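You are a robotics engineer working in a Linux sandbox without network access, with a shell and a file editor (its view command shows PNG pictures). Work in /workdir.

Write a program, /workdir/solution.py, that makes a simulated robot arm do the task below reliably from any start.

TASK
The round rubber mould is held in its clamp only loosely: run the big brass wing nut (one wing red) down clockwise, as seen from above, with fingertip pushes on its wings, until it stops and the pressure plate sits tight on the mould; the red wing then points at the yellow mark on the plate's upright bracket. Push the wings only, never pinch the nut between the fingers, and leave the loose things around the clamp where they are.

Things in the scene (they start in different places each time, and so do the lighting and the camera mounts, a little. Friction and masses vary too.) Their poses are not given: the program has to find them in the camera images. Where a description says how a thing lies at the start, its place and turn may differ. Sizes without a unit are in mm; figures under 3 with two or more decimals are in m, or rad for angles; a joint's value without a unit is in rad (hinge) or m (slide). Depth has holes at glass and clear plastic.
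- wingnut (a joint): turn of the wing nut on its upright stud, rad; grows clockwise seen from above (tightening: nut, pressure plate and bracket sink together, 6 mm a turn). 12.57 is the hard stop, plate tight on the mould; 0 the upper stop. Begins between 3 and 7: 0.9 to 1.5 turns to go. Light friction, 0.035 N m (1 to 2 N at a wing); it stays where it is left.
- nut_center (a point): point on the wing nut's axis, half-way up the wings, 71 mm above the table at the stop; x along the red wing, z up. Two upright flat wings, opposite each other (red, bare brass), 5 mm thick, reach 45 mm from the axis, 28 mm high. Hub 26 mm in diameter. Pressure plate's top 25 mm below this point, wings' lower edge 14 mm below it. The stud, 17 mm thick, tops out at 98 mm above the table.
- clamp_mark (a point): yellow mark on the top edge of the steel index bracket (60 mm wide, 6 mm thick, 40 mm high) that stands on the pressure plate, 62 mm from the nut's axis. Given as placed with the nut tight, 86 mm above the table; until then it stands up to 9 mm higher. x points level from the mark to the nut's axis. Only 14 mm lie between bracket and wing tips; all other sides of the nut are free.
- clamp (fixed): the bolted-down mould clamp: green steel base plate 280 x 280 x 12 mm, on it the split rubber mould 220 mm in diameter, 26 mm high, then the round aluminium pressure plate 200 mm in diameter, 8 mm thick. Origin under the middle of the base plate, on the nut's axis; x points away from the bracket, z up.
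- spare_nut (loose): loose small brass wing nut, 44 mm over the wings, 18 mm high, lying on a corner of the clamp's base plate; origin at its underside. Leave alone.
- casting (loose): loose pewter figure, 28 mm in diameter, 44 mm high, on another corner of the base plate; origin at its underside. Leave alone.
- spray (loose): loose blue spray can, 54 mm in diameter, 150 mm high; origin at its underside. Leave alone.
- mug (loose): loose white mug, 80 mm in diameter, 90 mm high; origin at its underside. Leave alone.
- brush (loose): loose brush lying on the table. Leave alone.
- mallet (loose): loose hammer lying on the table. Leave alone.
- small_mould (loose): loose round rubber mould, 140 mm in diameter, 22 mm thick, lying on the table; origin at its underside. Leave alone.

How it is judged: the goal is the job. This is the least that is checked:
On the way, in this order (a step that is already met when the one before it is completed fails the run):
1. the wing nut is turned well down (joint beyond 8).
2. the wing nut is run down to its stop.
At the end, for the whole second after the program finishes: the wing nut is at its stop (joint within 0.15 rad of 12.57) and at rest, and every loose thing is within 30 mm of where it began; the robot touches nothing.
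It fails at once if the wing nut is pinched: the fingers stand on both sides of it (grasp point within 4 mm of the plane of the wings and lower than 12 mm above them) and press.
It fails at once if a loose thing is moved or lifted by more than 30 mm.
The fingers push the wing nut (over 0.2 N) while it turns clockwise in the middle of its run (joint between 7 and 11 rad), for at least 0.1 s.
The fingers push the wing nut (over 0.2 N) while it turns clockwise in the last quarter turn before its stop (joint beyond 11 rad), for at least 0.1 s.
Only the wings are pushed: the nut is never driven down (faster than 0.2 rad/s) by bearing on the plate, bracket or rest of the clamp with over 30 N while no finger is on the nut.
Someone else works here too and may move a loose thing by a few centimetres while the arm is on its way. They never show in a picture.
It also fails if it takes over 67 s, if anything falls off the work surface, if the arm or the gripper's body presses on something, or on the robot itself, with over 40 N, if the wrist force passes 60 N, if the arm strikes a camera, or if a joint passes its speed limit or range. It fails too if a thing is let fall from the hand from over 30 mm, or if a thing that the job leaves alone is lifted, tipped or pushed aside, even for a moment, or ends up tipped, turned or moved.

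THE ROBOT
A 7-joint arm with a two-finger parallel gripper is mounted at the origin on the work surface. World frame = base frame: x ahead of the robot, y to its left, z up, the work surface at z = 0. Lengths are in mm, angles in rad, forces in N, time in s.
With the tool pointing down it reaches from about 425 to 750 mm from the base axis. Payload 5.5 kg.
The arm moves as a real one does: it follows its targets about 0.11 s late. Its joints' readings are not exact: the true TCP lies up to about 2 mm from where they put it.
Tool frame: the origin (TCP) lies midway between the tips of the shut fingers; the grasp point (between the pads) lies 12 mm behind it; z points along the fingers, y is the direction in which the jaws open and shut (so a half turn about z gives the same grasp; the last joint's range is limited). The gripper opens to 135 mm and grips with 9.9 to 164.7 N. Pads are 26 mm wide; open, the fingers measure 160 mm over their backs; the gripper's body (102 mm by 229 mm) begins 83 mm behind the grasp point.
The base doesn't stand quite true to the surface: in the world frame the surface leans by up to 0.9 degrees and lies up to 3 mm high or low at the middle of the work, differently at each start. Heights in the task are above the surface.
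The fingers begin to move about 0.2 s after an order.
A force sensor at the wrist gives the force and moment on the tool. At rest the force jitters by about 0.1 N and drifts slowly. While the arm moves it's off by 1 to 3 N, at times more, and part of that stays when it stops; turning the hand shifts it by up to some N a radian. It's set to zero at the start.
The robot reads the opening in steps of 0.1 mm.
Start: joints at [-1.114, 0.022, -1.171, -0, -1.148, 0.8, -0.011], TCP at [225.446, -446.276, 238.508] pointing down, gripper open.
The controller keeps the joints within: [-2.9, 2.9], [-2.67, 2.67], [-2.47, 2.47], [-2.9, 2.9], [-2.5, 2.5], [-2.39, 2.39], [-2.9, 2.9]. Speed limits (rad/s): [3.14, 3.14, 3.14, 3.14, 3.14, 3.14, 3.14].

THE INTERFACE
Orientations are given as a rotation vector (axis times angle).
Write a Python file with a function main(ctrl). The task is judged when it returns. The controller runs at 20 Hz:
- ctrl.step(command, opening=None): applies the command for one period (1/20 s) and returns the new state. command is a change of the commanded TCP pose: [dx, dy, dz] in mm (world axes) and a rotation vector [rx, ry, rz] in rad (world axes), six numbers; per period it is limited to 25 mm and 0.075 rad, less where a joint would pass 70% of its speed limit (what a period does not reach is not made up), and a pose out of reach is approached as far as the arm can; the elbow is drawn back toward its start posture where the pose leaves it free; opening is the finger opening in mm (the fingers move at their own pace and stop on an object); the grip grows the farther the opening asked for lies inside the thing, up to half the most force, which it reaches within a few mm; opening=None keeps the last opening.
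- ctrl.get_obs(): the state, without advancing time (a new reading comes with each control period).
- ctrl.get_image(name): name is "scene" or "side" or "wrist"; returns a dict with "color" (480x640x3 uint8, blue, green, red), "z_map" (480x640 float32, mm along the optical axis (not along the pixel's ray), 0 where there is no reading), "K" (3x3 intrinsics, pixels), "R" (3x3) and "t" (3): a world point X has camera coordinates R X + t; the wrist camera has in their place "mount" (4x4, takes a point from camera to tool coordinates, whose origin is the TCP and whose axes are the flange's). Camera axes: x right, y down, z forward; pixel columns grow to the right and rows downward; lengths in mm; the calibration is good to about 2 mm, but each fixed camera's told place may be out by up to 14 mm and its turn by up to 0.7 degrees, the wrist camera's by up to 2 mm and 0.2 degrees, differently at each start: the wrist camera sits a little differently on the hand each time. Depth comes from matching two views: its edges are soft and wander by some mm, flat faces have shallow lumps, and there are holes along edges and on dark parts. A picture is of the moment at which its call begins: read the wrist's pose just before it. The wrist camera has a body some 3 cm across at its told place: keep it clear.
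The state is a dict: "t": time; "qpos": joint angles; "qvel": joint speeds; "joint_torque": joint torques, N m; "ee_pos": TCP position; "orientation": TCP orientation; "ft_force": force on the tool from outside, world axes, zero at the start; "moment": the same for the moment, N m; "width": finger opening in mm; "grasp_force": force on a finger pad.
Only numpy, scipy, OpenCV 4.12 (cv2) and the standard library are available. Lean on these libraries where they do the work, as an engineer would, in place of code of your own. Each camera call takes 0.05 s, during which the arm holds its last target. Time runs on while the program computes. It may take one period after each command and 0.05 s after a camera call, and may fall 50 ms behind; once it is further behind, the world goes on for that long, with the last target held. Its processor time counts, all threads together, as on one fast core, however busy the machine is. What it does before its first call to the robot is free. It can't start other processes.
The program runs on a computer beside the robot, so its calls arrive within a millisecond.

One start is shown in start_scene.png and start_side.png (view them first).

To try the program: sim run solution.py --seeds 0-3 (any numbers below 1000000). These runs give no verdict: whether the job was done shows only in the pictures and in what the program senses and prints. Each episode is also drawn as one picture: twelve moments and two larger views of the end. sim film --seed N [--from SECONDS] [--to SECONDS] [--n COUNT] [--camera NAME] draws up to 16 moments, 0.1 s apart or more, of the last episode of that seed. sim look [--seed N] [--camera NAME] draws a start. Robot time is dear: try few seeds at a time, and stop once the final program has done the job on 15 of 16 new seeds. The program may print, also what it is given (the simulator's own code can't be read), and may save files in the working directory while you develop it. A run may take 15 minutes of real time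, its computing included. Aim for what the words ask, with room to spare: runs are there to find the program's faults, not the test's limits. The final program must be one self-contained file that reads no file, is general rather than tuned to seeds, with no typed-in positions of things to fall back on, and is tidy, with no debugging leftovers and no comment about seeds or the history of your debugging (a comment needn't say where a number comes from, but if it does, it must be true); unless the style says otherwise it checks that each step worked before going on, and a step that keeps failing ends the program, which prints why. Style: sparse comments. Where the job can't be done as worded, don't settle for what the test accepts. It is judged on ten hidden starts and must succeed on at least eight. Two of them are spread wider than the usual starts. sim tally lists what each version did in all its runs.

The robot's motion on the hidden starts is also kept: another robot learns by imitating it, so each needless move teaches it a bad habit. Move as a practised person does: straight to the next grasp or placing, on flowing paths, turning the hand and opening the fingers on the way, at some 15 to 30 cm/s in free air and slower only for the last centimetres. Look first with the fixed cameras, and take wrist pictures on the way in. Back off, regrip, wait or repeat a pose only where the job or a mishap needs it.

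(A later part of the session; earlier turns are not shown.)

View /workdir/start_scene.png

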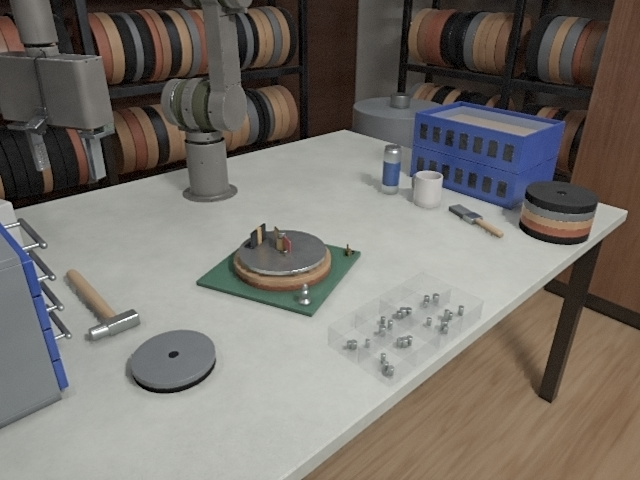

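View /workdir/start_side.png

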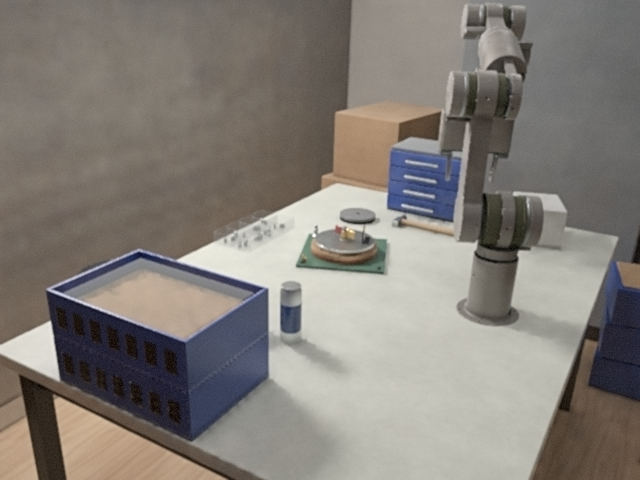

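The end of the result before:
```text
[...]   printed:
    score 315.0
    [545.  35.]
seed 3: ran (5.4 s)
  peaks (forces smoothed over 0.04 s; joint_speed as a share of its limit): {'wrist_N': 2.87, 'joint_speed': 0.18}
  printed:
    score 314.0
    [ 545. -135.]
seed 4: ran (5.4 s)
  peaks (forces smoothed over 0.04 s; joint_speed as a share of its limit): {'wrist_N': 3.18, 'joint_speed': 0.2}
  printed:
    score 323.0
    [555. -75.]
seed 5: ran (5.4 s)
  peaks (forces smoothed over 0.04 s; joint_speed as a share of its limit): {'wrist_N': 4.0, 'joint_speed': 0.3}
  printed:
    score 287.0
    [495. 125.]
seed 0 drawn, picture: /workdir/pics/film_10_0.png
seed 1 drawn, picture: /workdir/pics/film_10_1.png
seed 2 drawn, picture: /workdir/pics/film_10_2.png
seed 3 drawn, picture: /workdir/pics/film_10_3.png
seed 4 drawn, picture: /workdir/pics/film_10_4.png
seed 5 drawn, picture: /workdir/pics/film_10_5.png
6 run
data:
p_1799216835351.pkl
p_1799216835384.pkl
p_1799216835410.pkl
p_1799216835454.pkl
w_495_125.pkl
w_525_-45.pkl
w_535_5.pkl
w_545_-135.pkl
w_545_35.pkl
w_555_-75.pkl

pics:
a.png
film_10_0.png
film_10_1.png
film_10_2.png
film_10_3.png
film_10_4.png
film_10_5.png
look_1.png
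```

```bash
cd /workdir; cat > an2.py <<'E'
import numpy as np,pickle,glob,cv2
from scipy.spatial.transform import Rotation as Ro
def wc(o,im):
    K=im['K'];z=im['z_map'];v,u=np.mgrid[:480,:640]
    P=np.dstack([(u-K[0,2])/K[0,0]*z,(v-K[1,2])/K[1,1]*z,z]);M=im['mount']
    T=P@M[:3,:3].T+M[:3,3]
    return T,T@Ro.from_rotvec(o['orientation']).as_matrix().T+o['ee_pos']
if __name__=='__main__':
  fs=sorted(glob.glob('data/w_*'))
  for part in (0,1):
    rows=[]
    for f in fs[part*3:part*3+3]:
        d=pickle.load(open(f,'rb'));r=[]
        for i in(2,3):
            o,im=d['w'][i];T,W=wc(o,im)
            h=cv2.applyColorMap(np.clip((W[...,2]-30)*3,0,255).astype('u1'),cv2.COLORMAP_JET);h[im['z_map']==0]=0
            r+=[im['color'][:370,100:540],h[:370,100:540]]
        rows.append(np.hstack(r))
    cv2.imwrite('pics/a%d.png'%part,np.vstack(rows))
E
python3 an2.py
```

View /workdir/pics/a0.png

View /workdir/pics/a1.png

View /workdir/pics/film_10_0.png

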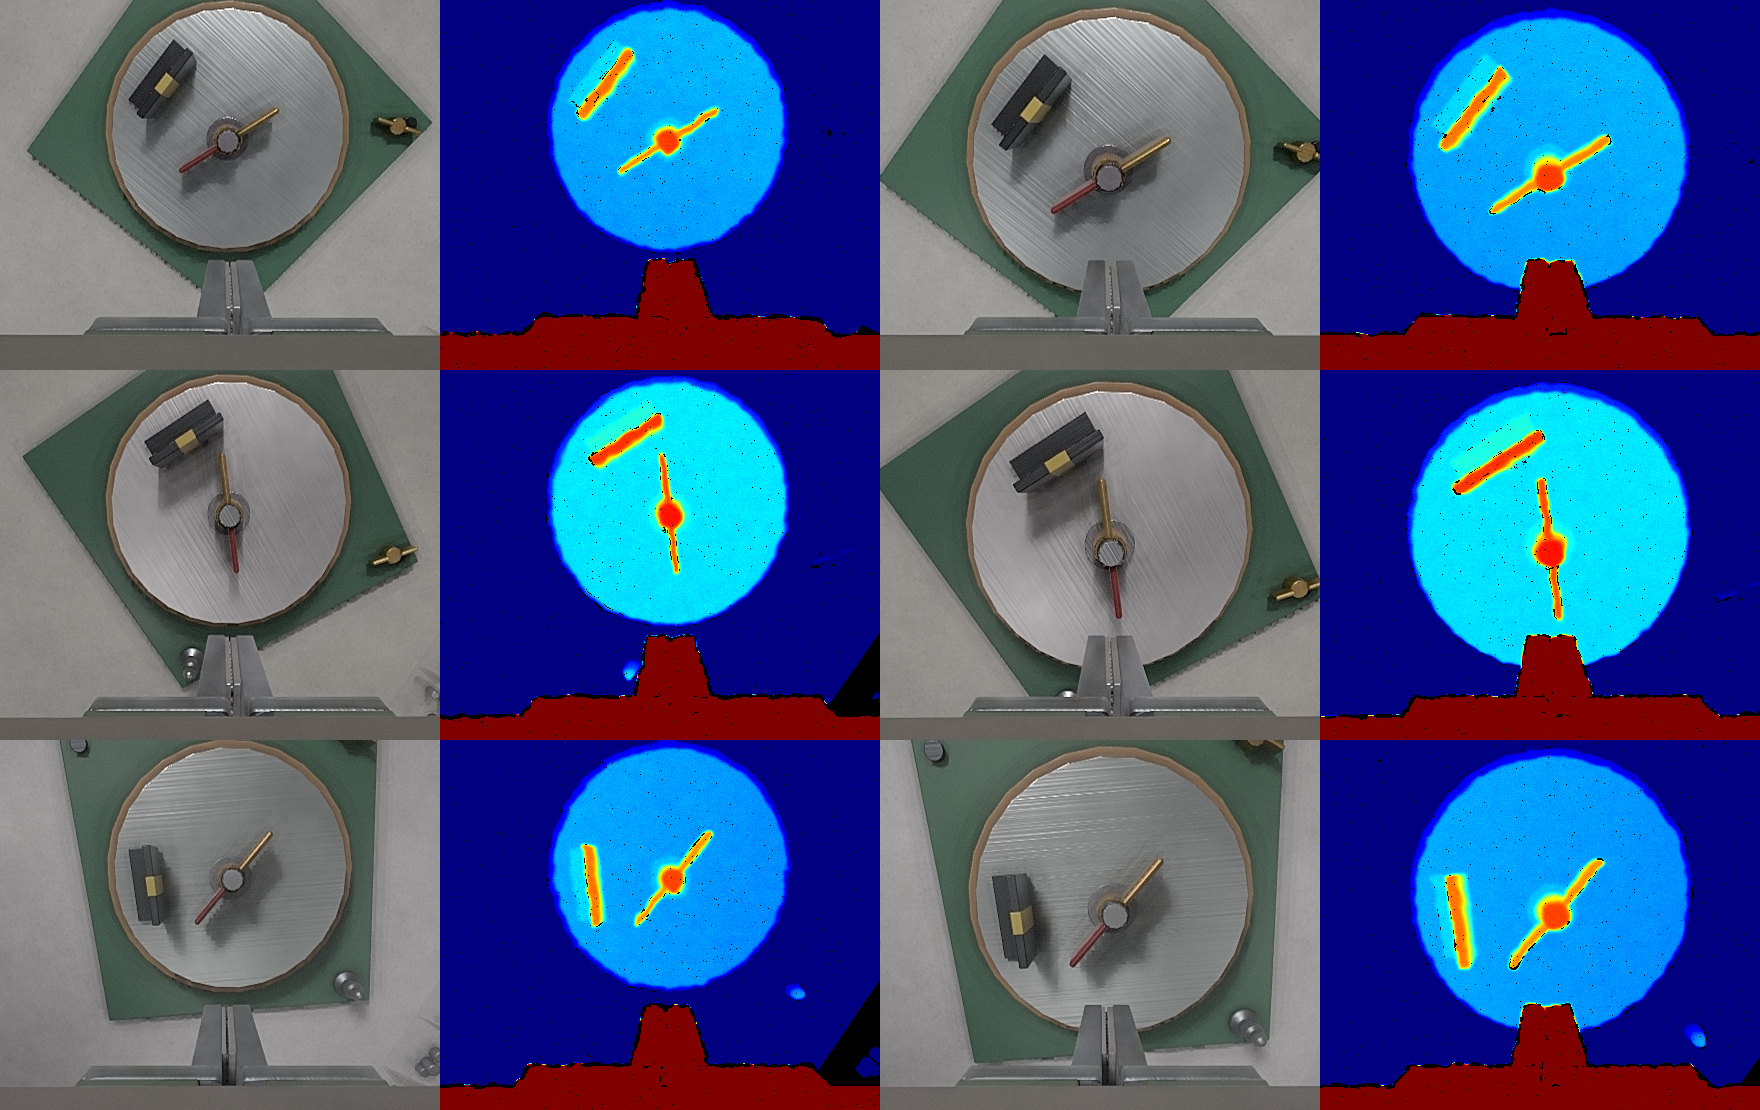

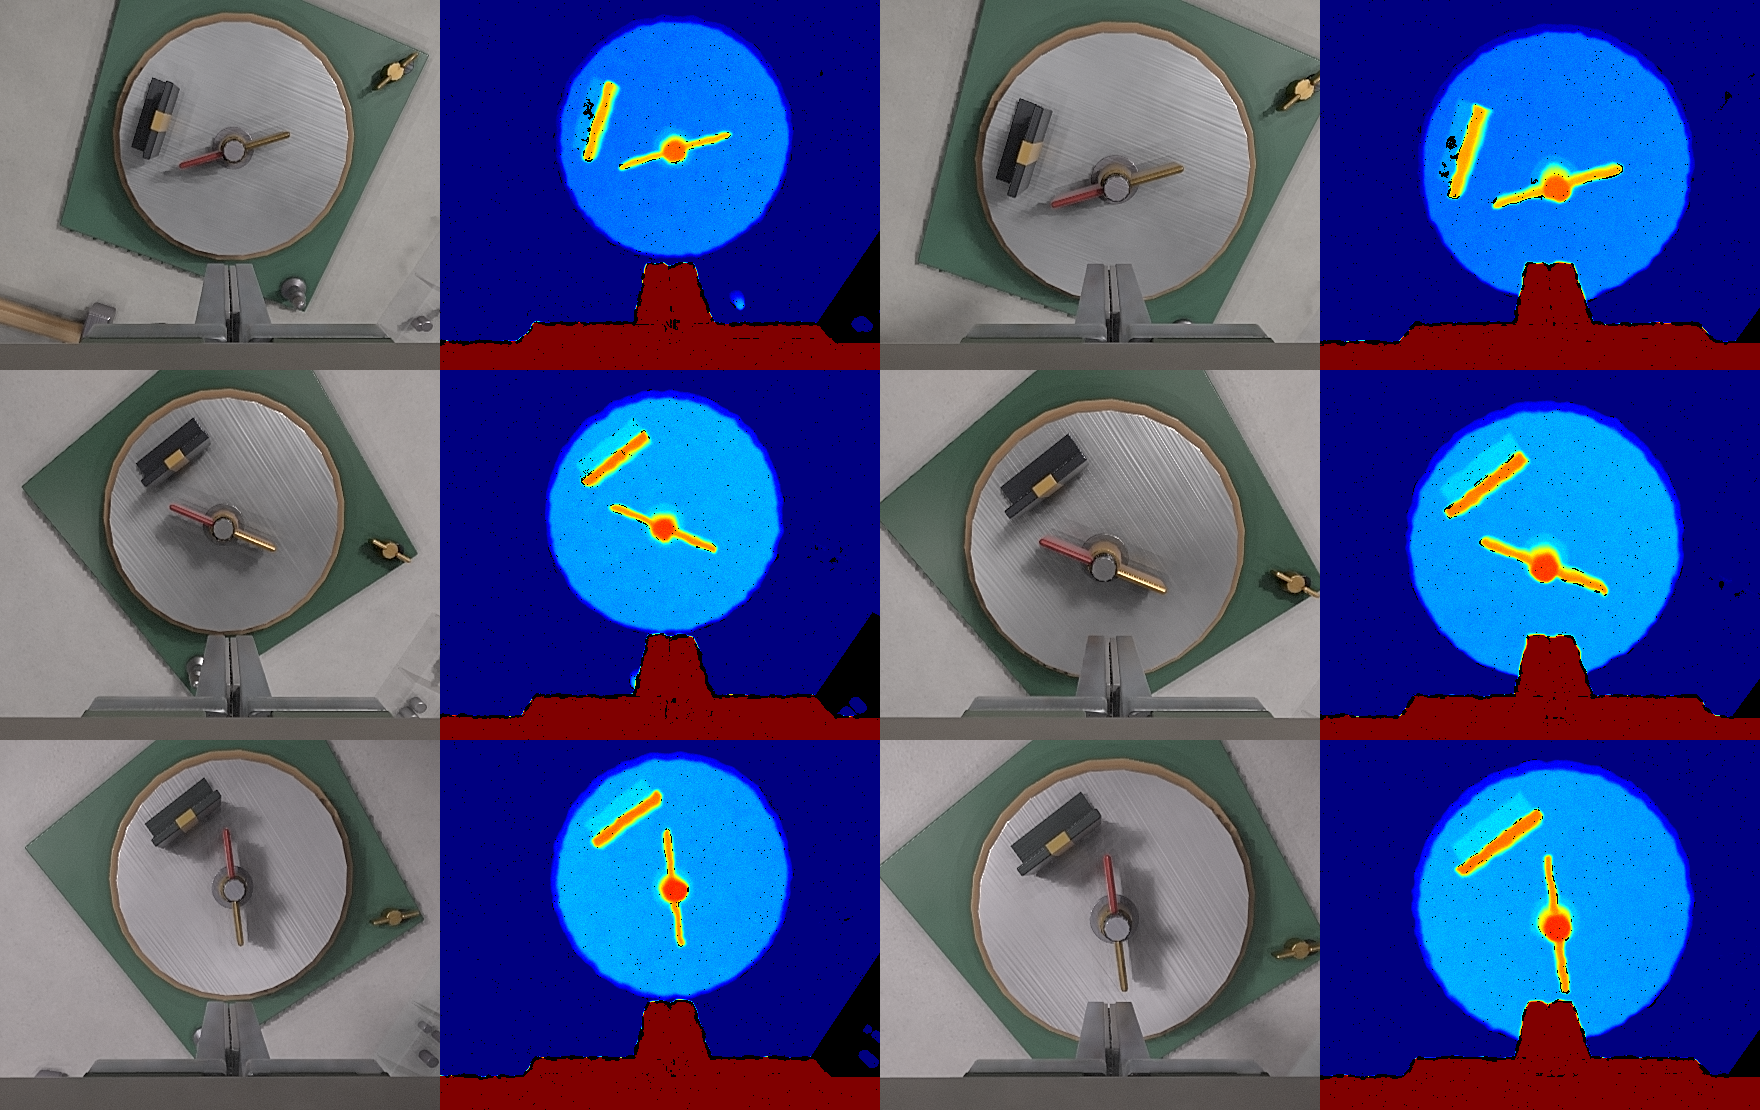

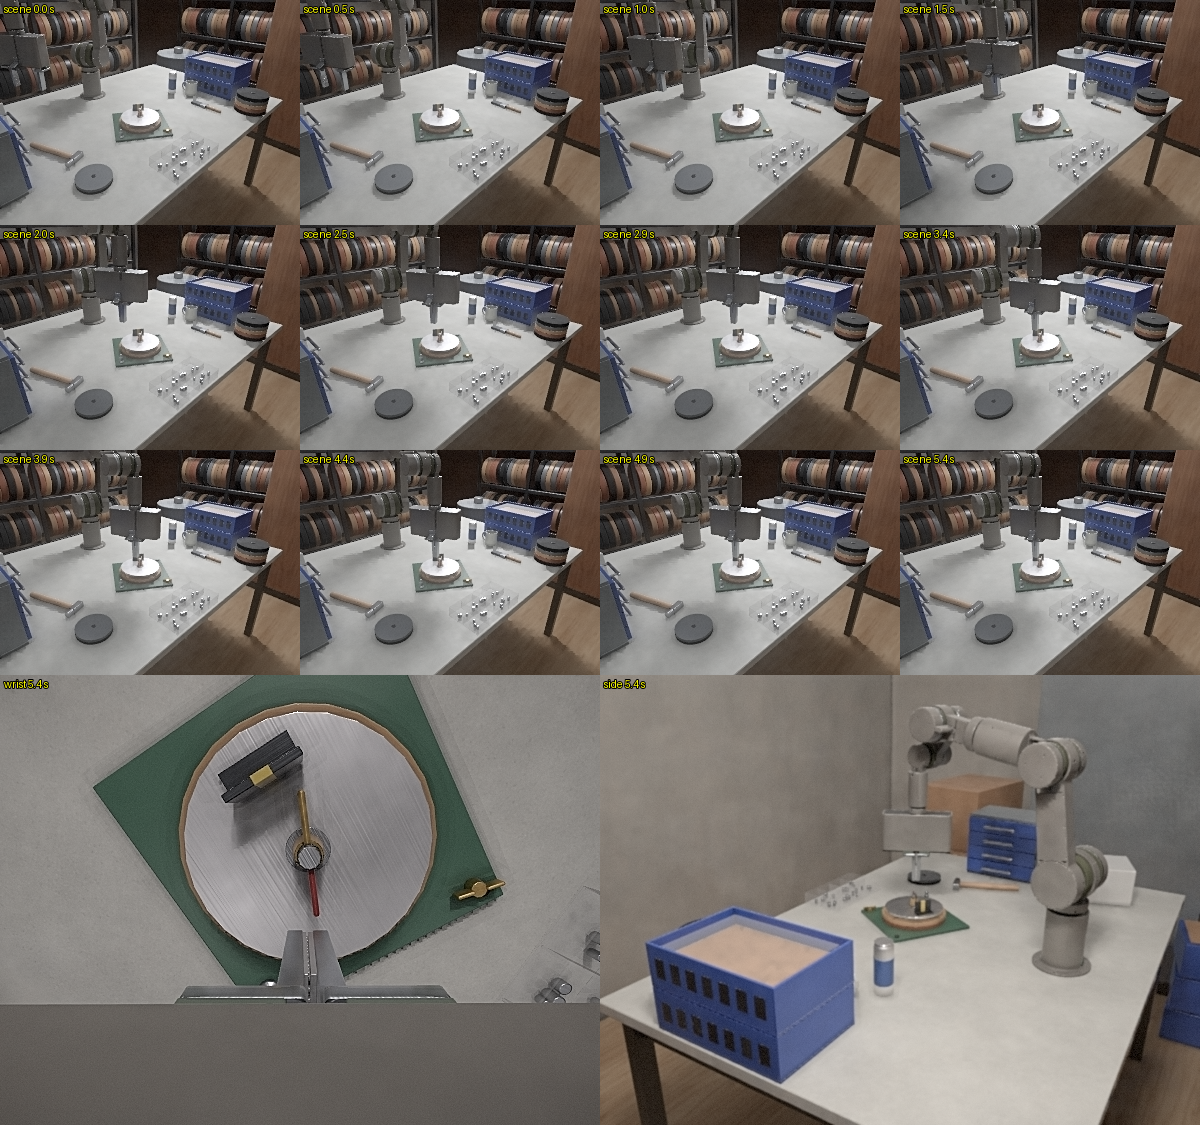

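```bash
cd /workdir; cat > an3.py <<'E'
from an2 import *
np.set_printoptions(precision=2,suppress=True,linewidth=160)
ims=[]
for f in sorted(glob.glob('data/w_*')):
    d=pickle.load(open(f,'rb'));o,im=d['w'][2];T,W=wc(o,im);print(f,o['width'],im['mount'][:3,3],im['K'][0])
    T=T[im['z_map']>0];T=T[(abs(T[:,0])<30)&(abs(T[:,1])<30)&(T[:,2]<10)]
    for z in(2,-3,-8,-15,-25,-40,-60):
        k=T[abs(T[:,2]-z)<2.5]
        if len(k):print('  z',z,len(k),'x',np.percentile(k[:,0],[5,50,95]),'y',np.percentile(k[:,1],[1,99]))
    ims.append(cv2.resize(im['color'][245:345,280:380],None,fx=5,fy=5,interpolation=cv2.INTER_CUBIC))
for q,o in d['log']:print(round(o['t'],2),q,o['ee_pos']-q,o['ft_force'],round(o['width'],1),round(o['grasp_force'],1))
cv2.imwrite('pics/a.png',np.vstack([np.hstack(ims[:3]),np.hstack(ims[3:])]))
E
python3 an3.py
```

View /workdir/pics/a.png

```text
data/w_495_125.pkl 0.41100000000000003 [  86.65   -4.31 -194.33] [373.35   0.   321.34]
  z 2 33 x [-2.25 11.91 13.61] y [-15.2  15.9]
  z -3 62 x [ 9.89 14.08 15.22] y [-13.43  13.2 ]
  z -8 140 x [12.03 14.99 15.74] y [-11.82  15.66]
  z -15 173 x [12.51 14.73 15.72] y [-12.96  13.44]
  z -25 195 x [12.24 14.72 15.59] y [-12.18  17.8 ]
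  z -40 268 x [13.28 15.19 15.84] y [-13.66  14.84]
  z -60 353 x [ 8.79 15.29 15.88] y [-13.17  13.84]
data/w_525_-45.pkl 0.41100000000000003 [  86.65   -4.31 -194.33] [373.35   0.   321.34]
  z 2 23 x [-6.59  8.57  9.86] y [-16.25  18.45]
  z -3 42 x [-8.33 10.89 12.05] y [-16.59  14.05]
  z -8 93 x [ 7.01 12.36 13.1 ] y [-15.61  15.01]
  z -15 166 x [10.56 12.75 13.3 ] y [-12.54  13.9 ]
  z -25 216 x [11.12 12.81 13.5 ] y [-12.31  14.35]
  z -40 257 x [ 9.17 12.85 13.58] y [-14.86  14.82]
  z -60 412 x [ 2.9  12.91 13.79] y [-13.57  14.01]
data/w_535_5.pkl 0.41100000000000003 [  86.65   -4.31 -194.33] [373.35   0.   321.34]
  z 2 27 x [-0.95  9.02 10.76] y [-14.67  15.95]
  z -3 54 x [ 1.51 10.99 12.26] y [-14.64  16.56]
  z -8 122 x [ 9.68 12.12 12.83] y [-12.46  13.69]
  z -15 174 x [10.51 12.31 12.87] y [-12.93  15.18]
  z -25 226 x [10.29 12.24 13.27] y [-17.85  13.27]
  z -40 272 x [ 9.95 12.73 13.6 ] y [-15.96  14.25]
  z -60 424 x [ 5.34 12.63 13.41] y [-15.17  12.15]
data/w_545_-135.pkl 0.41100000000000003 [  86.65   -4.31 -194.33] [373.35   0.   321.34]
  z 2 34 x [ 0.13  9.18 11.57] y [-14.51  20.46]
  z -3 53 x [-7.22 11.64 13.32] y [-16.06  24.23]
  z -8 128 x [ 7.82 13.21 13.87] y [-15.19  16.45]
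  z -15 177 x [11.08 13.41 14.24] y [-14.2   13.84]
  z -25 205 x [ 9.51 13.48 14.29] y [-14.    17.23]
  z -40 269 x [10.28 13.5  14.2 ] y [-13.87  15.54]
  z -60 408 x [ 4.16 13.66 14.43] y [-17.35  13.77]
data/w_545_35.pkl 0.41100000000000003 [  86.65   -4.31 -194.33] [373.35   0.   321.34]
  z 2 20 x [-5.49  8.91 10.17] y [-15.15  16.4 ]
  z -3 47 x [-2.21 10.52 11.75] y [-15.43  15.37]
  z -8 94 x [ 5.93 12.11 13.11] y [-16.24  13.03]
  z -15 173 x [ 0.78 12.5  13.28] y [-15.34  18.21]
  z -25 208 x [10.42 12.44 13.51] y [-12.81  13.11]
  z -40 308 x [10.25 12.43 13.37] y [-13.2   14.68]
  z -60 403 x [ 2.91 12.4  13.14] y [-13.57  14.69]
data/w_555_-75.pkl 0.41100000000000003 [  86.65   -4.31 -194.33] [373.35   0.   321.34]
  z 2 33 x [ 3.45 11.21 12.96] y [-14.07  15.57]
  z -3 62 x [ 1.13 13.17 14.38] y [-14.31  17.24]
  z -8 135 x [10.53 13.87 14.81] y [-12.96  16.22]
  z -15 186 x [ 8.76 13.73 14.49] y [-13.43  15.94]
  z -25 203 x [10.76 13.64 14.4 ] y [-15.51  14.87]
  z -40 277 x [12.  13.8 14.6] y [-14.05  13.44]
  z -60 319 x [ 7.41 14.17 14.96] y [-13.69  23.84]
0.15 [ 225.88 -445.48  237.89] [-0.56 -0.47  0.07] [ 0.09 -0.03  0.12] 135.2 0.0
0.2 [ 227.5  -444.09  237.68] [-2.18 -1.85  0.28] [ 0.12 -0.01 -0.19] 135.2 0.0
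0.25 [ 230.14 -441.84  237.33] [-4.41 -3.9   0.64] [-0.95 -0.5   0.32] 135.2 0.0
0.3 [ 233.74 -438.76  236.85] [-6.29 -6.1   1.11] [-0.3  -1.04  0.24] 135.2 0.0
0.35 [ 238.26 -434.9   236.25] [-7.95 -8.19  1.97] [-0.75 -0.68  0.17] 130.8 0.0
0.4 [ 243.65 -430.31  235.53] [-9.5  -9.85  2.64] [-0.99 -0.21  0.67] 122.6 0.0
0.45 [ 249.85 -425.01  234.71] [-10.79 -11.52   2.93] [-0.45  0.22  0.58] 113.3 0.0
0.5 [ 256.81 -419.06  233.78] [-12.2  -12.6    2.98] [-0.11 -0.2   0.15] 103.4 0.0
0.55 [ 264.49 -412.51  232.76] [-13.63 -13.47   3.05] [-1.22 -0.05 -0.84] 93.4 0.0
0.6 [ 272.82 -405.39  231.66] [-14.97 -14.47   3.22] [ 0.09 -0.34  0.08] 83.3 0.0
0.65 [ 281.77 -397.75  230.47] [-16.16 -15.55   3.42] [-0.1  -0.18  0.22] 73.3 0.0
0.7 [ 291.28 -389.63  229.21] [-17.28 -16.56   3.59] [-0.63 -0.36  0.03] 63.2 0.0
0.75 [ 301.3  -381.08  227.88] [-18.32 -17.47   3.76] [-0.69  0.46  0.02] 53.0 0.0
0.8 [ 311.77 -372.13  226.49] [-19.27 -18.31   3.9 ] [ 0.69 -0.12  1.09] 42.9 0.0
0.85 [ 322.65 -362.84  225.04] [-20.12 -19.06   4.03] [-0.12  0.98 -0.06] 32.9 0.0
0.9 [ 333.89 -353.25  223.55] [-20.88 -19.73   4.15] [ 1.45  0.62 -0.38] 22.7 0.0
0.95 [ 345.43 -343.39  222.02] [-21.63 -20.2    4.24] [ 0.72 -0.39 -1.34] 12.6 0.0
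1.0 [ 357.23 -333.31  220.45] [-22.51 -20.35   4.61] [ 0.38 -0.18 -1.21] 4.7 0.0
1.05 [ 369.23 -323.07  218.86] [-23.5  -20.26   5.58] [0.85 1.03 0.29] 1.6 0.0
1.1 [ 381.39 -312.69  217.24] [-24.61 -19.9    6.98] [ 1.03 -0.13  2.56] 0.5 0.0
1.15 [ 393.64 -302.22  215.62] [-25.77 -19.42   7.21] [-0.08  0.69  1.61] 0.4 0.0
1.2 [ 405.95 -291.71  213.98] [-26.7  -19.08   6.44] [-0.01 -0.12 -0.2 ] 0.4 0.0
1.25 [ 418.25 -281.2   212.35] [-27.62 -18.64   5.07] [ 0.53  0.42 -0.55] 0.4 0.0
1.3 [ 430.51 -270.74  210.72] [-27.88 -18.61   4.36] [ 0.02  1.03 -0.12] 0.4 0.0
1.35 [ 442.66 -260.36  209.11] [-27.48 -18.88   4.15] [ 0.66  0.34 -0.44] 0.4 0.0
1.4 [ 454.66 -250.11  207.51] [-26.58 -19.27   4.12] [ 0.74  0.06 -1.07] 0.4 0.0
1.45 [ 466.46 -240.04  205.95] [-25.33 -19.68   4.11] [ 1.5   0.49 -0.66] 0.4 0.0
1.5 [ 478.   -230.18  204.41] [-23.75 -20.03   4.11] [ 2.12 -0.44 -1.8 ] 0.4 0.0
1.55 [ 489.24 -220.59  202.92] [-22.88 -19.78   4.11] [ 0.41 -0.24 -0.54] 0.4 0.0
1.6 [ 500.12 -211.29  201.48] [-22.4  -19.16   4.07] [0.16 0.11 0.02] 0.4 0.0
1.7 [ 510.6  -202.35  200.09] [-14.59 -12.54   2.84] [ 0.23 -0.4  -0.94] 0.4 0.0
1.75 [ 520.62 -193.8   198.76] [-18.16 -15.07   3.45] [-0.33 -1.75  0.15] 0.4 0.0
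1.8 [ 530.12 -185.68  197.49] [-19.31 -15.95   3.71] [ 0.05 -0.48 -0.09] 0.4 0.0
1.85 [ 539.07 -178.04  196.31] [-18.8  -15.85   3.74] [ 1.01  0.76 -0.04] 0.4 0.0
1.9 [ 547.41 -170.92  195.2 ] [-17.75 -15.16   3.63] [0.98 0.83 0.5 ] 0.4 0.0
1.95 [ 555.08 -164.36  194.18] [-16.56 -14.15   3.47] [0.28 0.55 0.89] 0.4 0.0
2.05 [ 562.05 -158.42  193.26] [-10.03  -8.57   2.39] [0.52 0.54 0.02] 0.4 0.0
2.1 [ 568.25 -153.12  192.43] [-11.83  -9.77   2.69] [-0.88 -0.57  0.61] 0.4 0.0
2.15 [ 573.63 -148.52  191.72] [-11.72  -9.69   2.71] [-0.51  1.25  0.26] 0.4 0.0
2.2 [ 578.15 -144.66  191.12] [-10.24  -8.84   2.46] [0.64 0.75 0.34] 0.4 0.0
2.25 [ 581.76 -141.58  190.64] [-8.36 -7.53  2.09] [ 0.71  0.6  -0.18] 0.4 0.0
2.3 [ 584.4  -139.33  190.29] [-6.45 -5.95  1.66] [ 0.62  0.92 -0.28] 0.4 0.0
2.35 [ 586.02 -137.95  190.07] [-4.53 -4.25  1.24] [ 1.68  0.72 -0.22] 0.4 0.0
2.4 [ 586.57 -137.48  190.  ] [-2.5  -2.46  0.86] [ 1.22  0.64 -0.43] 0.4 0.0
2.45 [ 586.57 -137.48  190.  ] [-0.92 -1.1   0.58] [1.03 0.39 0.25] 0.4 0.0
2.5 [ 586.57 -137.48  190.  ] [-0.23 -0.49  0.47] [ 0.85  0.41 -0.11] 0.4 0.0
2.55 [ 586.57 -137.48  190.  ] [-0.02 -0.31  0.47] [ 0.33  0.5  -0.21] 0.4 0.0
2.6 [ 586.57 -137.48  190.  ] [ 0.03 -0.31  0.52] [ 0.02  0.61 -0.21] 0.4 0.0
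2.65 [ 586.57 -137.48  190.  ] [ 0.06 -0.31  0.56] [0.1  0.46 0.05] 0.4 0.0
2.7 [ 586.57 -137.48  190.  ] [ 0.08 -0.32  0.59] [ 0.16  0.28 -0.11] 0.4 0.0
2.75 [ 586.57 -137.48  190.  ] [ 0.1  -0.31  0.59] [0.17 0.51 0.07] 0.4 0.0
2.8 [ 586.57 -137.48  190.  ] [ 0.11 -0.33  0.61] [0.17 0.4  0.15] 0.4 0.0
2.9 [ 586.44 -137.22  189.2 ] [ 0.26 -0.58  1.42] [0.24 0.46 0.12] 0.4 0.0
2.95 [ 586.07 -136.49  186.95] [ 0.63 -1.31  3.66] [ 0.21  0.48 -0.05] 0.4 0.0
3.0 [ 585.5  -135.37  183.51] [ 1.24 -2.25  7.07] [0.88 0.02 1.11] 0.4 0.0
3.05 [ 584.78 -133.94  179.1 ] [ 0.72 -2.69  9.46] [-1.05  0.12  1.16] 0.4 0.0
3.1 [ 583.94 -132.27  173.97] [ 0.74 -3.14  9.66] [-0.25  0.1   0.27] 0.4 0.0
3.15 [ 583.02 -130.45  168.35] [ 1.7  -3.71  9.66] [0.52 0.36 0.38] 0.4 0.0
3.2 [ 582.06 -128.55  162.5 ] [ 2.65 -4.12 10.05] [ 1.43 -0.11  0.05] 0.4 0.0
3.25 [ 581.1  -126.65  156.65] [ 3.33 -4.32 10.48] [ 0.74  0.59 -0.34] 0.4 0.0
3.3 [ 580.18 -124.83  151.03] [ 3.65 -4.32 10.52] [1.51 0.23 0.9 ] 0.4 0.0
3.35 [ 579.34 -123.17  145.9 ] [ 3.4  -4.05  9.97] [1.17 1.   0.33] 0.4 0.0
3.4 [ 578.61 -121.74  141.49] [ 2.97 -3.61  8.86] [ 1.24  0.44 -0.15] 0.4 0.0
3.45 [ 578.05 -120.62  138.05] [ 2.45 -3.04  7.34] [ 1.47 -0.05 -0.36] 0.4 0.0
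3.5 [ 577.68 -119.89  135.8 ] [ 1.84 -2.31  5.44] [ 0.43  0.74 -0.83] 0.4 0.0
3.55 [ 577.55 -119.63  135.  ] [ 1.2  -1.45  3.13] [ 0.22  0.53 -0.81] 0.4 0.0
3.6 [ 577.55 -119.63  135.  ] [ 0.7  -0.74  1.22] [ 0.79  0.8  -0.69] 0.4 0.0
3.65 [ 577.55 -119.63  135.  ] [ 0.46 -0.41  0.45] [ 0.57  0.71 -0.81] 0.4 0.0
3.7 [ 577.55 -119.63  135.  ] [ 0.41 -0.33  0.36] [ 0.66  0.58 -0.11] 0.4 0.0
3.75 [ 577.55 -119.63  135.  ] [ 0.44 -0.33  0.48] [0.73 0.53 0.18] 0.4 0.0
3.8 [ 577.55 -119.63  135.  ] [ 0.44 -0.33  0.61] [0.45 0.47 0.07] 0.4 0.0
3.85 [ 577.55 -119.63  135.  ] [ 0.42 -0.32  0.67] [0.58 0.61 0.15] 0.4 0.0
3.9 [ 577.55 -119.63  135.  ] [ 0.37 -0.32  0.69] [0.5  0.72 0.01] 0.4 0.0
3.95 [ 577.55 -119.63  135.  ] [ 0.32 -0.31  0.68] [0.47 0.66 0.01] 0.4 0.0
```

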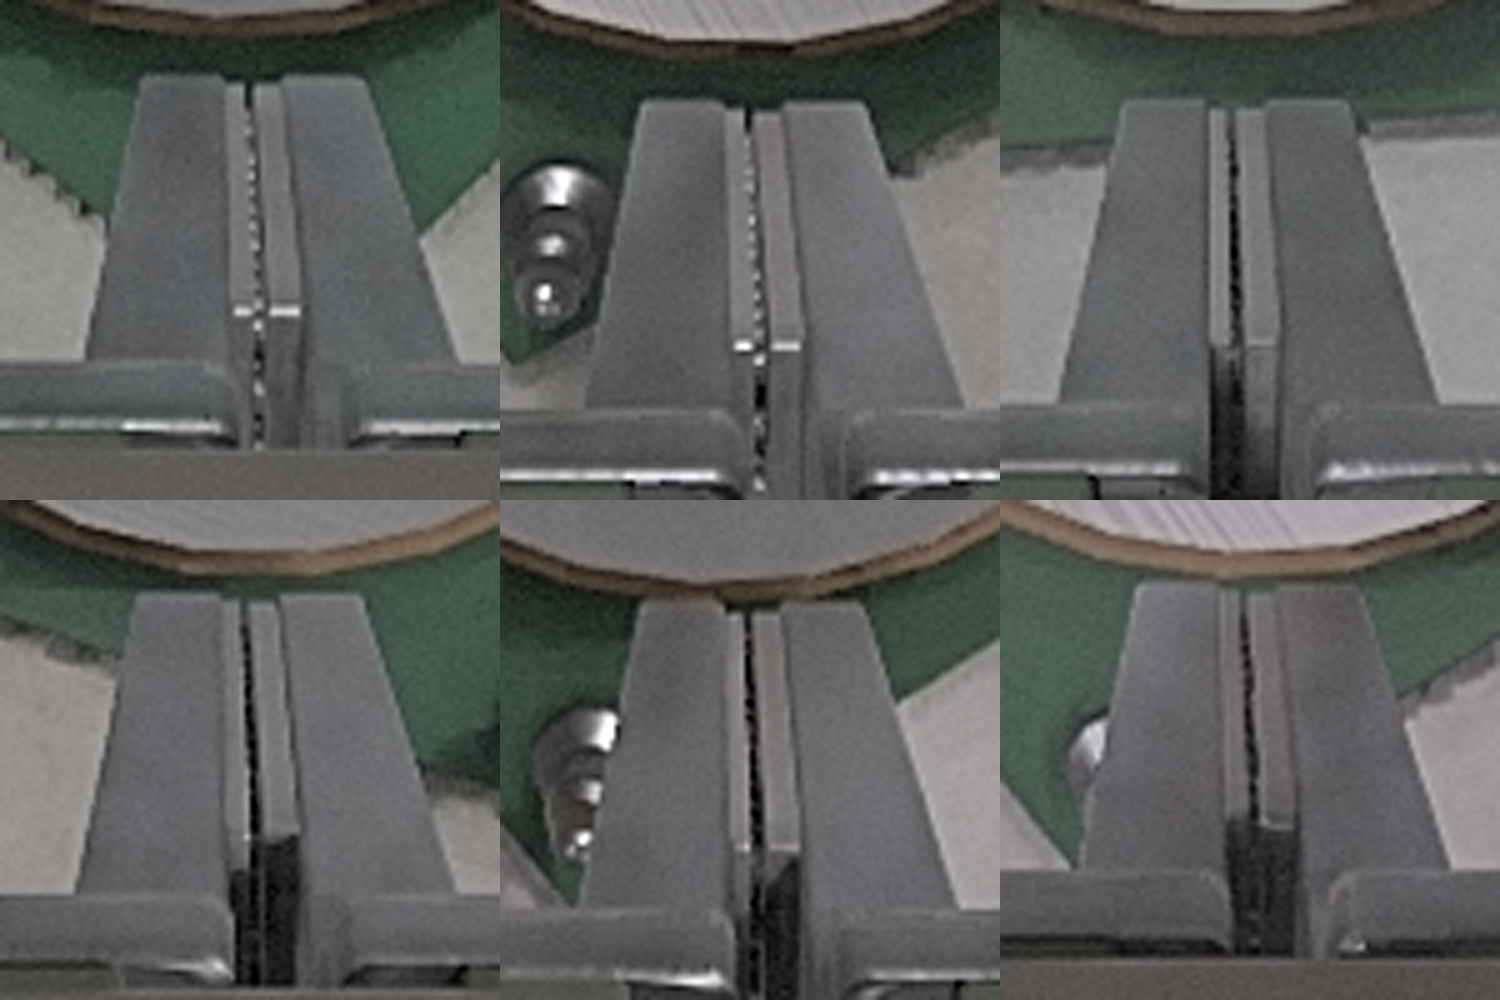

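```bash
cd /workdir; cat > solution.py <<'E'
"""Run the wing nut down to its stop with one circling push of the shut fingertips.

The fingers follow the brass wing round the lane between hub and bracket, so
they finish on the side away from the bracket. Lengths in mm, angles in rad;
headings count anticlockwise seen from above, so tightening lowers them.
"""
from dataclasses import dataclass

import cv2
import numpy as np
from scipy.interpolate import CubicHermiteSpline
from scipy.optimize import least_squares
from scipy.spatial.transform import Rotation

DT = 0.05
TURN = 2 * np.pi
UP = np.array([0.0, 0.0, 1.0])

PITCH = 6.0
PLATE_RADIUS = 100.0
USUAL_TO_GO = 12.57 - 5.0
WING_HALF = 2.5
TIP_HALF = 13.0
OPENING = 1.0

LANE = 38.5
LEAD = np.arcsin((TIP_HALF + WING_HALF) / LANE)  # wing ahead of the fingertips at the stop
ENTRY = 1.25                                     # fingertips go down this far behind the wing

# Fingertip heights above the pressure plate.
PUSH_HEIGHT = 22.0
CLEAR_HEIGHT = 66.0
VIEW_HEIGHT = 140.0
LEAVE_HEIGHT = 110.0

AIR_SPEED = 260.0
PUSH_SPEED = 110.0
TOUCH_SPEED = 60.0
CREEP_SPEED = 12.0
PUSH_ACCEL = 250.0

STOP_FORCE = 5.0
JAM_FORCE = 15.0
TIGHT = 0.08
TRIES = 3


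class StepFailed(Exception):
    pass


@dataclass
class Clamp:
    centre: np.ndarray  # where the nut's axis meets the plate's top
    red: float          # heading of the red wing
    mark: float         # heading of the bracket

    @property
    def off_mark(self):
        return wrap(self.red - self.mark)


def wrap(angle, period=TURN):
    return (angle + period / 2) % period - period / 2


def radial(heading):
    return np.array([np.cos(heading), np.sin(heading), 0.0])


def clockwise(heading):
    return radial(heading - np.pi / 2)


def camera_points(image, stride):
    z = image["z_map"][::stride, ::stride]
    v, u = np.mgrid[:480:stride, :640:stride]
    K = image["K"]
    return np.dstack([(u - K[0, 2]) / K[0, 0] * z, (v - K[1, 2]) / K[1, 1] * z, z]), z > 0


def fit_level_plane(points, tolerances):
    """Return (a, b, c) of the dominant, nearly level plane z = ax + by + c."""
    if len(points) < 100:
        raise StepFailed("too few depth readings")
    A = np.c_[points[:, :2], np.ones(len(points))]
    plane = np.array([0.0, 0.0, np.median(points[:, 2])])
    for tolerance in tolerances:
        near = np.abs(points[:, 2] - A @ plane) < tolerance
        plane = np.linalg.lstsq(A[near], points[near, 2], rcond=None)[0]
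    return plane


def height_over(plane, points):
    return points[..., 2] - points[..., :2] @ plane[:2] - plane[2]


def find_plate(ctrl):
    """Rough centre of the plate's top: the disc of its size and height in the fixed views."""
    cell, corner, size = 10.0, np.array([0.0, -800.0]), np.array([100, 160])
    grid = np.zeros(size, np.float32)
    candidates = []
    for name in ("scene", "side"):
        image = ctrl.get_image(name)
        points, valid = camera_points(image, 2)
        points = (points[valid] - image["t"]) @ image["R"]
        cells = np.floor((points[:, :2] - corner) / cell).astype(int)
        inside = np.all((cells >= 0) & (cells < size), axis=1) & (points[:, 2] > -60)
        points, cells = points[inside], cells[inside]
        height = height_over(fit_level_plane(points[::10], (35, 15, 8, 5)), points)
        level = (height > 36) & (height < 68)
        grid[tuple(cells[level].T)] = 1
        candidates.append(points[level])
    r = cell * np.hypot(*np.mgrid[-15:16, -15:16])
    disc, surround = r <= PLATE_RADIUS + 5, (r > PLATE_RADIUS + 20) & (r < PLATE_RADIUS + 50)
    score = cv2.filter2D(grid, -1, disc * 1.0 - surround) / disc.sum()
    if score.max() < 0.45:
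        raise StepFailed("the fixed cameras show no pressure plate")
    xy = corner + cell * (np.array(np.unravel_index(score.argmax(), score.shape)) + 0.5)
    z = [np.median(on[:, 2]) for points in candidates
         if len(on := points[np.linalg.norm(points[:, :2] - xy, axis=1) < PLATE_RADIUS])]
    return np.r_[xy, np.mean(z)]


def read_clamp(ctrl, guess):
    """Measure the nut's axis, the red wing and the bracket in one wrist picture."""
    obs = ctrl.get_obs()
    image = ctrl.get_image("wrist")
    points, valid = camera_points(image, 2)
    points = points @ image["mount"][:3, :3].T + image["mount"][:3, 3]
    hand = (valid & (points[..., 2] < 8)).astype(np.uint8)
    valid &= cv2.dilate(hand, np.ones((7, 7), np.uint8)) == 0
    points = points @ Rotation.from_rotvec(obs["orientation"]).as_matrix().T + obs["ee_pos"]

    from_guess = np.linalg.norm(points[..., :2] - guess[:2], axis=2)
    plane = fit_level_plane(points[valid & (from_guess < 85)], (6, 3, 2))
    height = height_over(plane, points)
    top = (valid & (np.abs(height) < 3) & (from_guess < 160)).astype(np.uint8)
    count, labels, stats, _ = cv2.connectedComponentsWithStats(top, connectivity=4)
    if count < 2:
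        raise StepFailed("the wrist camera shows no pressure plate")
    top = labels == 1 + stats[1:, cv2.CC_STAT_AREA].argmax()
    rim = cv2.convexHull(points[top][:, :2].astype(np.float32))[:, 0]
    fit = least_squares(lambda c: np.linalg.norm(rim - c[:2], axis=1) - c[2],
                        np.r_[guess[:2], PLATE_RADIUS], loss="soft_l1", f_scale=0.7).x
    if abs(fit[2] - PLATE_RADIUS) > 5:
        raise StepFailed("the plate's rim is not clear in the wrist picture")
    centre = np.r_[fit[:2], plane @ np.r_[fit[:2], 1]]

    raised = valid & (height > 28) & (height < 48)
    spot = (points[raised][:, :2] - centre[:2]) @ np.array([1, 1j])
    blue, green, red = image["color"][::2, ::2][raised].astype(float).T
    on_wing = (abs(spot) > 18) & (abs(spot) < 48)
    on_bracket = (abs(spot) > 55) & (abs(spot) < 74)
    if on_wing.sum() < 20 or on_bracket.sum() < 20:
        raise StepFailed("the wings or the bracket are not in the wrist picture")

    heading = np.angle(np.sum(spot[on_wing] ** 2)) / 2
    along = (spot * np.exp(-1j * heading)).real
    wings = on_wing & (along > 0), on_wing & (along < 0)
    if min(wing.sum() for wing in wings) < 5:
        raise StepFailed("one wing is hidden in the wrist picture")
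    redness = (red - 2 * green + blue) / (red + green + blue + 1)
    contrast = redness[wings[0]].mean() - redness[wings[1]].mean()
    if abs(contrast) < 0.04:
        raise StepFailed("the red wing cannot be told from the brass one")

    bar = spot[on_bracket]
    across = np.angle(np.sum((bar - bar.mean()) ** 2)) / 2 + np.pi / 2
    toward = np.angle(bar.mean())
    mark = toward + wrap(across - toward, np.pi) / 2
    print('DBG', fit.round(1), len(rim), on_wing.sum(), on_bracket.sum(), round(contrast, 3), round(wrap(across - toward, np.pi), 3))
    return Clamp(centre, heading if contrast > 0 else heading + np.pi, mark)


class Arm:
    """Holds the commanded pose and speed of the downward-pointing hand."""

    def __init__(self, ctrl):
        self.ctrl = ctrl
        self.obs = ctrl.get_obs()
        self.pos = self.obs["ee_pos"].copy()
        self.vel = np.zeros(3)
        x_axis = Rotation.from_rotvec(self.obs["orientation"]).as_matrix()[:, 0]
        self.yaw = np.arctan2(x_axis[1], x_axis[0])

    @property
    def force(self):
        return self.obs["ft_force"]

    def step(self, pos, yaw=None):
        yaw = self.yaw if yaw is None else yaw
        self.obs = self.ctrl.step(np.r_[pos - self.pos, 0, 0, yaw - self.yaw], OPENING)
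        self.vel = (pos - self.pos) / DT
        self.pos, self.yaw = pos, yaw

    def glide(self, pos, vel, duration, yaw=None, guarded=True):
        """Go on smoothly from the present motion, to pass pos at velocity vel."""
        steps = max(int(np.ceil(duration / DT)), 1)
        path = CubicHermiteSpline([0, steps * DT],
                                  [np.r_[self.pos, self.yaw], np.r_[pos, self.yaw if yaw is None else yaw]],
                                  [np.r_[self.vel, 0], np.r_[vel, 0]])
        for pose in path(DT * np.arange(1, steps + 1)):
            self.step(pose[:3], pose[3])
            if guarded and np.linalg.norm(self.force) > JAM_FORCE:
                raise StepFailed("the hand met something on its way")

    def rise(self, z):
        """Give up the present motion and lift the fingers straight up."""
        self.step(self.obs["ee_pos"].copy())
        self.vel = np.zeros(3)
        self.glide(np.r_[self.pos[:2], z], np.zeros(3), 0.8, guarded=False)


def approach(arm, plate):
    """Head for the plate, as far as the place where the wrist camera has all of it in view."""
    ahead, aside = radial(arm.yaw), clockwise(arm.yaw)
    offset = np.clip((arm.pos - plate) @ aside / 3, -110, 110)
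    view = plate - 75 * ahead + offset * aside + VIEW_HEIGHT * UP
    onward = plate + CLEAR_HEIGHT * UP - view
    speed = 1.5 * abs(offset)
    distance = np.linalg.norm(view - arm.pos)
    arm.glide(view, speed * onward / np.linalg.norm(onward), max(1.3 * distance / AIR_SPEED, 0.8))


def enter_lane(arm, clamp):
    """Square the fingers to the bracket and swoop down behind the brass wing."""
    heading = clamp.red + np.pi + ENTRY
    gate = clamp.centre + LANE * radial(heading) + CLEAR_HEIGHT * UP
    turn = wrap(clamp.mark - arm.yaw, np.pi / 2)
    duration = max(np.linalg.norm(gate - arm.pos) / 160, 1.3 * abs(turn), 0.6)
    arm.glide(gate, -90 * UP, duration, arm.yaw + turn)
    heading -= 0.3
    arm.glide(clamp.centre + LANE * radial(heading) + PUSH_HEIGHT * UP,
              TOUCH_SPEED * clockwise(heading), 0.6)
    return heading


def run_down(arm, clamp, start, to_go):
    """Circle clockwise until the nut's stop is felt; return the fingertips' heading there."""
    free = ENTRY - 0.3 - LEAD
    stop_at = LANE * (free + to_go)
    travel, speed = 0.0, TOUCH_SPEED
    recent = []
    while travel < stop_at + 15:
        left = stop_at - 4 - travel
        limit = PUSH_SPEED if travel > LANE * free else TOUCH_SPEED
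        speed = min(limit, speed + PUSH_ACCEL * DT, max(np.sqrt(PUSH_ACCEL * max(left, 0)), CREEP_SPEED))
        travel += speed * DT
        heading = start - travel / LANE
        sunk = PITCH * max(travel / LANE - free, 0) / TURN
        arm.step(clamp.centre + LANE * radial(heading) + (PUSH_HEIGHT - sunk) * UP)
        recent.append(arm.force)
        load = arm.force - np.median(recent[-12:], axis=0)
        if left < 8 and -load @ clockwise(heading) > STOP_FORCE:
            return heading
        if np.linalg.norm(arm.force) > JAM_FORCE:
            raise StepFailed("the fingers jammed before the nut's stop")
    raise StepFailed("no stop was felt where the red wing meets the mark")


def leave(arm, clamp, heading):
    """Ease off the wing and lift clear."""
    back = -clockwise(heading)
    arm.vel = 40 * back
    arm.glide(arm.pos + 7 * back + 8 * UP, 10 * back + 80 * UP, 0.25, guarded=False)
    arm.glide(np.r_[arm.pos[:2], clamp.centre[2] + LEAVE_HEIGHT], np.zeros(3), 0.6)


def tighten(ctrl):
    arm = Arm(ctrl)
    plate = find_plate(ctrl)
    approach(arm, plate)
    clamp = read_clamp(ctrl, plate)
    to_go = USUAL_TO_GO + wrap(clamp.off_mark - USUAL_TO_GO)
    print('DBG', plate, clamp, to_go)
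    heading = run_down(arm, clamp, enter_lane(arm, clamp), to_go)
    leave(arm, clamp, heading)
    end = read_clamp(ctrl, clamp.centre)
    print('DBG', end, end.off_mark)


def main(ctrl):
    try:
        tighten(ctrl)
    except StepFailed as failure:
        print("Stopped:", failure)
E
cat > off.py <<'E'
import pickle,glob,time,numpy as np,solution as S
class F:
    def get_obs(s):return s.o
    def get_image(s,n):return s.im[n]
for f in sorted(glob.glob('data/w_*')):
    d=pickle.load(open(f,'rb'));c=F();c.im=dict(zip(('scene','side'),d['fixed']))
    t=time.process_time();p=S.find_plate(c);print(f,p,time.process_time()-t)
    for o,im in d['w']:
        c.o=o;c.im['wrist']=im;t=time.process_time()
        try:k=S.read_clamp(c,p);print('     ',(o['ee_pos']-p).round(),k.centre.round(1),round(k.red,3),round(k.mark,3),'t %.3f'%(time.process_time()-t))
        except S.StepFailed as e:print('    ',(o['ee_pos']-p).round(),e)
E
OMP_NUM_THREADS=1 OPENBLAS_NUM_THREADS=1 python3 off.py
```

```text
data/w_495_125.pkl [495.         125.          53.52589678] 0.020740963
     [ -63. -215.  151.] the wings or the bracket are not in the wrist picture
DBG [492.7 130.1  98.8] 41 105 183 -0.273 -0.106
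      [ -10. -130.  143.] [492.7 130.1  54.9] 4.157 2.924 t 0.013
DBG [493.1 129.6  98.8] 58 97 229 -0.287 0.016
      [ 32. -63. 137.] [493.1 129.6  54.9] 4.161 2.885 t 0.013
DBG [493.2 130.   98.8] 60 169 294 -0.271 -0.001
      [ 23. -45.  82.] [493.2 130.   54.8] 4.169 2.896 t 0.013
data/w_525_-45.pkl [525.         -45.          53.10754656] 0.015544838000000005
DBG [524.5 -42.8  97.9] 49 211 127 0.234 -0.2
      [ -70. -164.  152.] [524.5 -42.8  59.6] -0.964 2.657 t 0.012
DBG [525.2 -42.7  98.5] 51 145 208 0.265 -0.021
      [ -13. -107.  144.] [525.2 -42.7  59.9] -0.96 2.57 t 0.011
DBG [525.6 -42.9  98.6] 52 85 228 0.303 -0.011
      [ 32. -63. 137.] [525.6 -42.9  60.1] -0.971 2.575 t 0.013
DBG [525.9 -42.5  98.8] 47 137 310 0.306 0.004
      [ 23. -45.  83.] [525.9 -42.5  59.8] -0.965 2.578 t 0.013
data/w_535_5.pkl [535.           5.          46.92752747] 0.01244558400000001
DBG [534.5  12.6  99.2] 39 170 242 -0.146 -0.021
      [ -73. -179.  158.] [534.5  12.6  53.5] 4.465 -2.598 t 0.011
DBG [534.9  12.5  99.1] 45 130 169 -0.138 0.012
      [ -15. -114.  150.] [534.9  12.5  53.7] 4.473 -2.601 t 0.011
DBG [535.2  12.   99.2] 56 108 204 -0.153 -0.002
      [ 32. -63. 144.] [535.2  12.   53.8] 4.49 -2.607 t 0.010
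DBG [535.6  11.9  99.7] 45 173 292 -0.175 0.026
      [ 23. -45.  89.] [535.6  11.9  53.9] 4.483 -2.606 t 0.010
data/w_545_-135.pkl [ 545.         -135.           57.39896083] 0.01211707399999995
DBG [ 550.8 -133.6   99. ] 47 102 196 -0.256 -0.022
      [ -75. -137.  148.] [ 550.8 -133.6   50.3] 3.898 -3.045 t 0.011
DBG [ 551.5 -134.3   99.4] 52 100 137 -0.258 -0.013
      [-15. -95. 140.] [ 551.5 -134.3   50.5] 3.882 -3.022 t 0.013
DBG [ 551.2 -135.    99.2] 50 91 201 -0.278 0.017
      [ 32. -63. 133.] [ 551.2 -135.    50.7] 3.895 -3.038 t 0.013
DBG [ 551.5 -134.9   99.6] 47 154 289 -0.282 0.04
      [ 23. -45.  78.] [ 551.5 -134.9   50.9] 3.903 -3.046 t 0.014
data/w_545_35.pkl [545.          35.          51.89284254] 0.012622774999999975
DBG [545.2  26.3  98.4] 47 164 79 -0.231 -0.281
      [ -75. -189.  153.] [545.2  26.3  54.8] 3.229 2.807 t 0.011
DBG [545.9  26.5  98.8] 53 112 183 -0.187 -0.003
      [ -16. -118.  145.] [545.9  26.5  54.7] 3.218 2.647 t 0.010
DBG [546.1  26.4  98.7] 53 100 197 -0.227 0.02
      [ 32. -63. 139.] [546.1  26.4  54.7] 3.211 2.662 t 0.010
DBG [546.2  26.3  99. ] 48 167 283 -0.242 0.019
      [ 23. -45.  84.] [546.2  26.3  54.4] 3.237 2.65 t 0.011
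data/w_555_-75.pkl [555.         -75.          50.29863012] 0.012780904999999954
DBG [559.1 -74.   99.1] 44 194 169 -0.294 -0.012
      [ -77. -155.  155.] [559.1 -74.   54.1] 2.182 2.651 t 0.013
DBG [559.6 -73.7  99. ] 52 136 182 -0.234 0.003
      [ -16. -104.  147.] [559.6 -73.7  54.2] 2.171 2.649 t 0.011
DBG [560.1 -74.3  99.1] 58 100 210 -0.238 -0.005
      [ 32. -63. 140.] [560.1 -74.3  54.4] 2.174 2.639 t 0.011
DBG [560.5 -74.1  99.3] 47 137 296 -0.265 0.021
      [ 23. -45.  85.] [560.5 -74.1  54.3] 2.182 2.627 t 0.012
```

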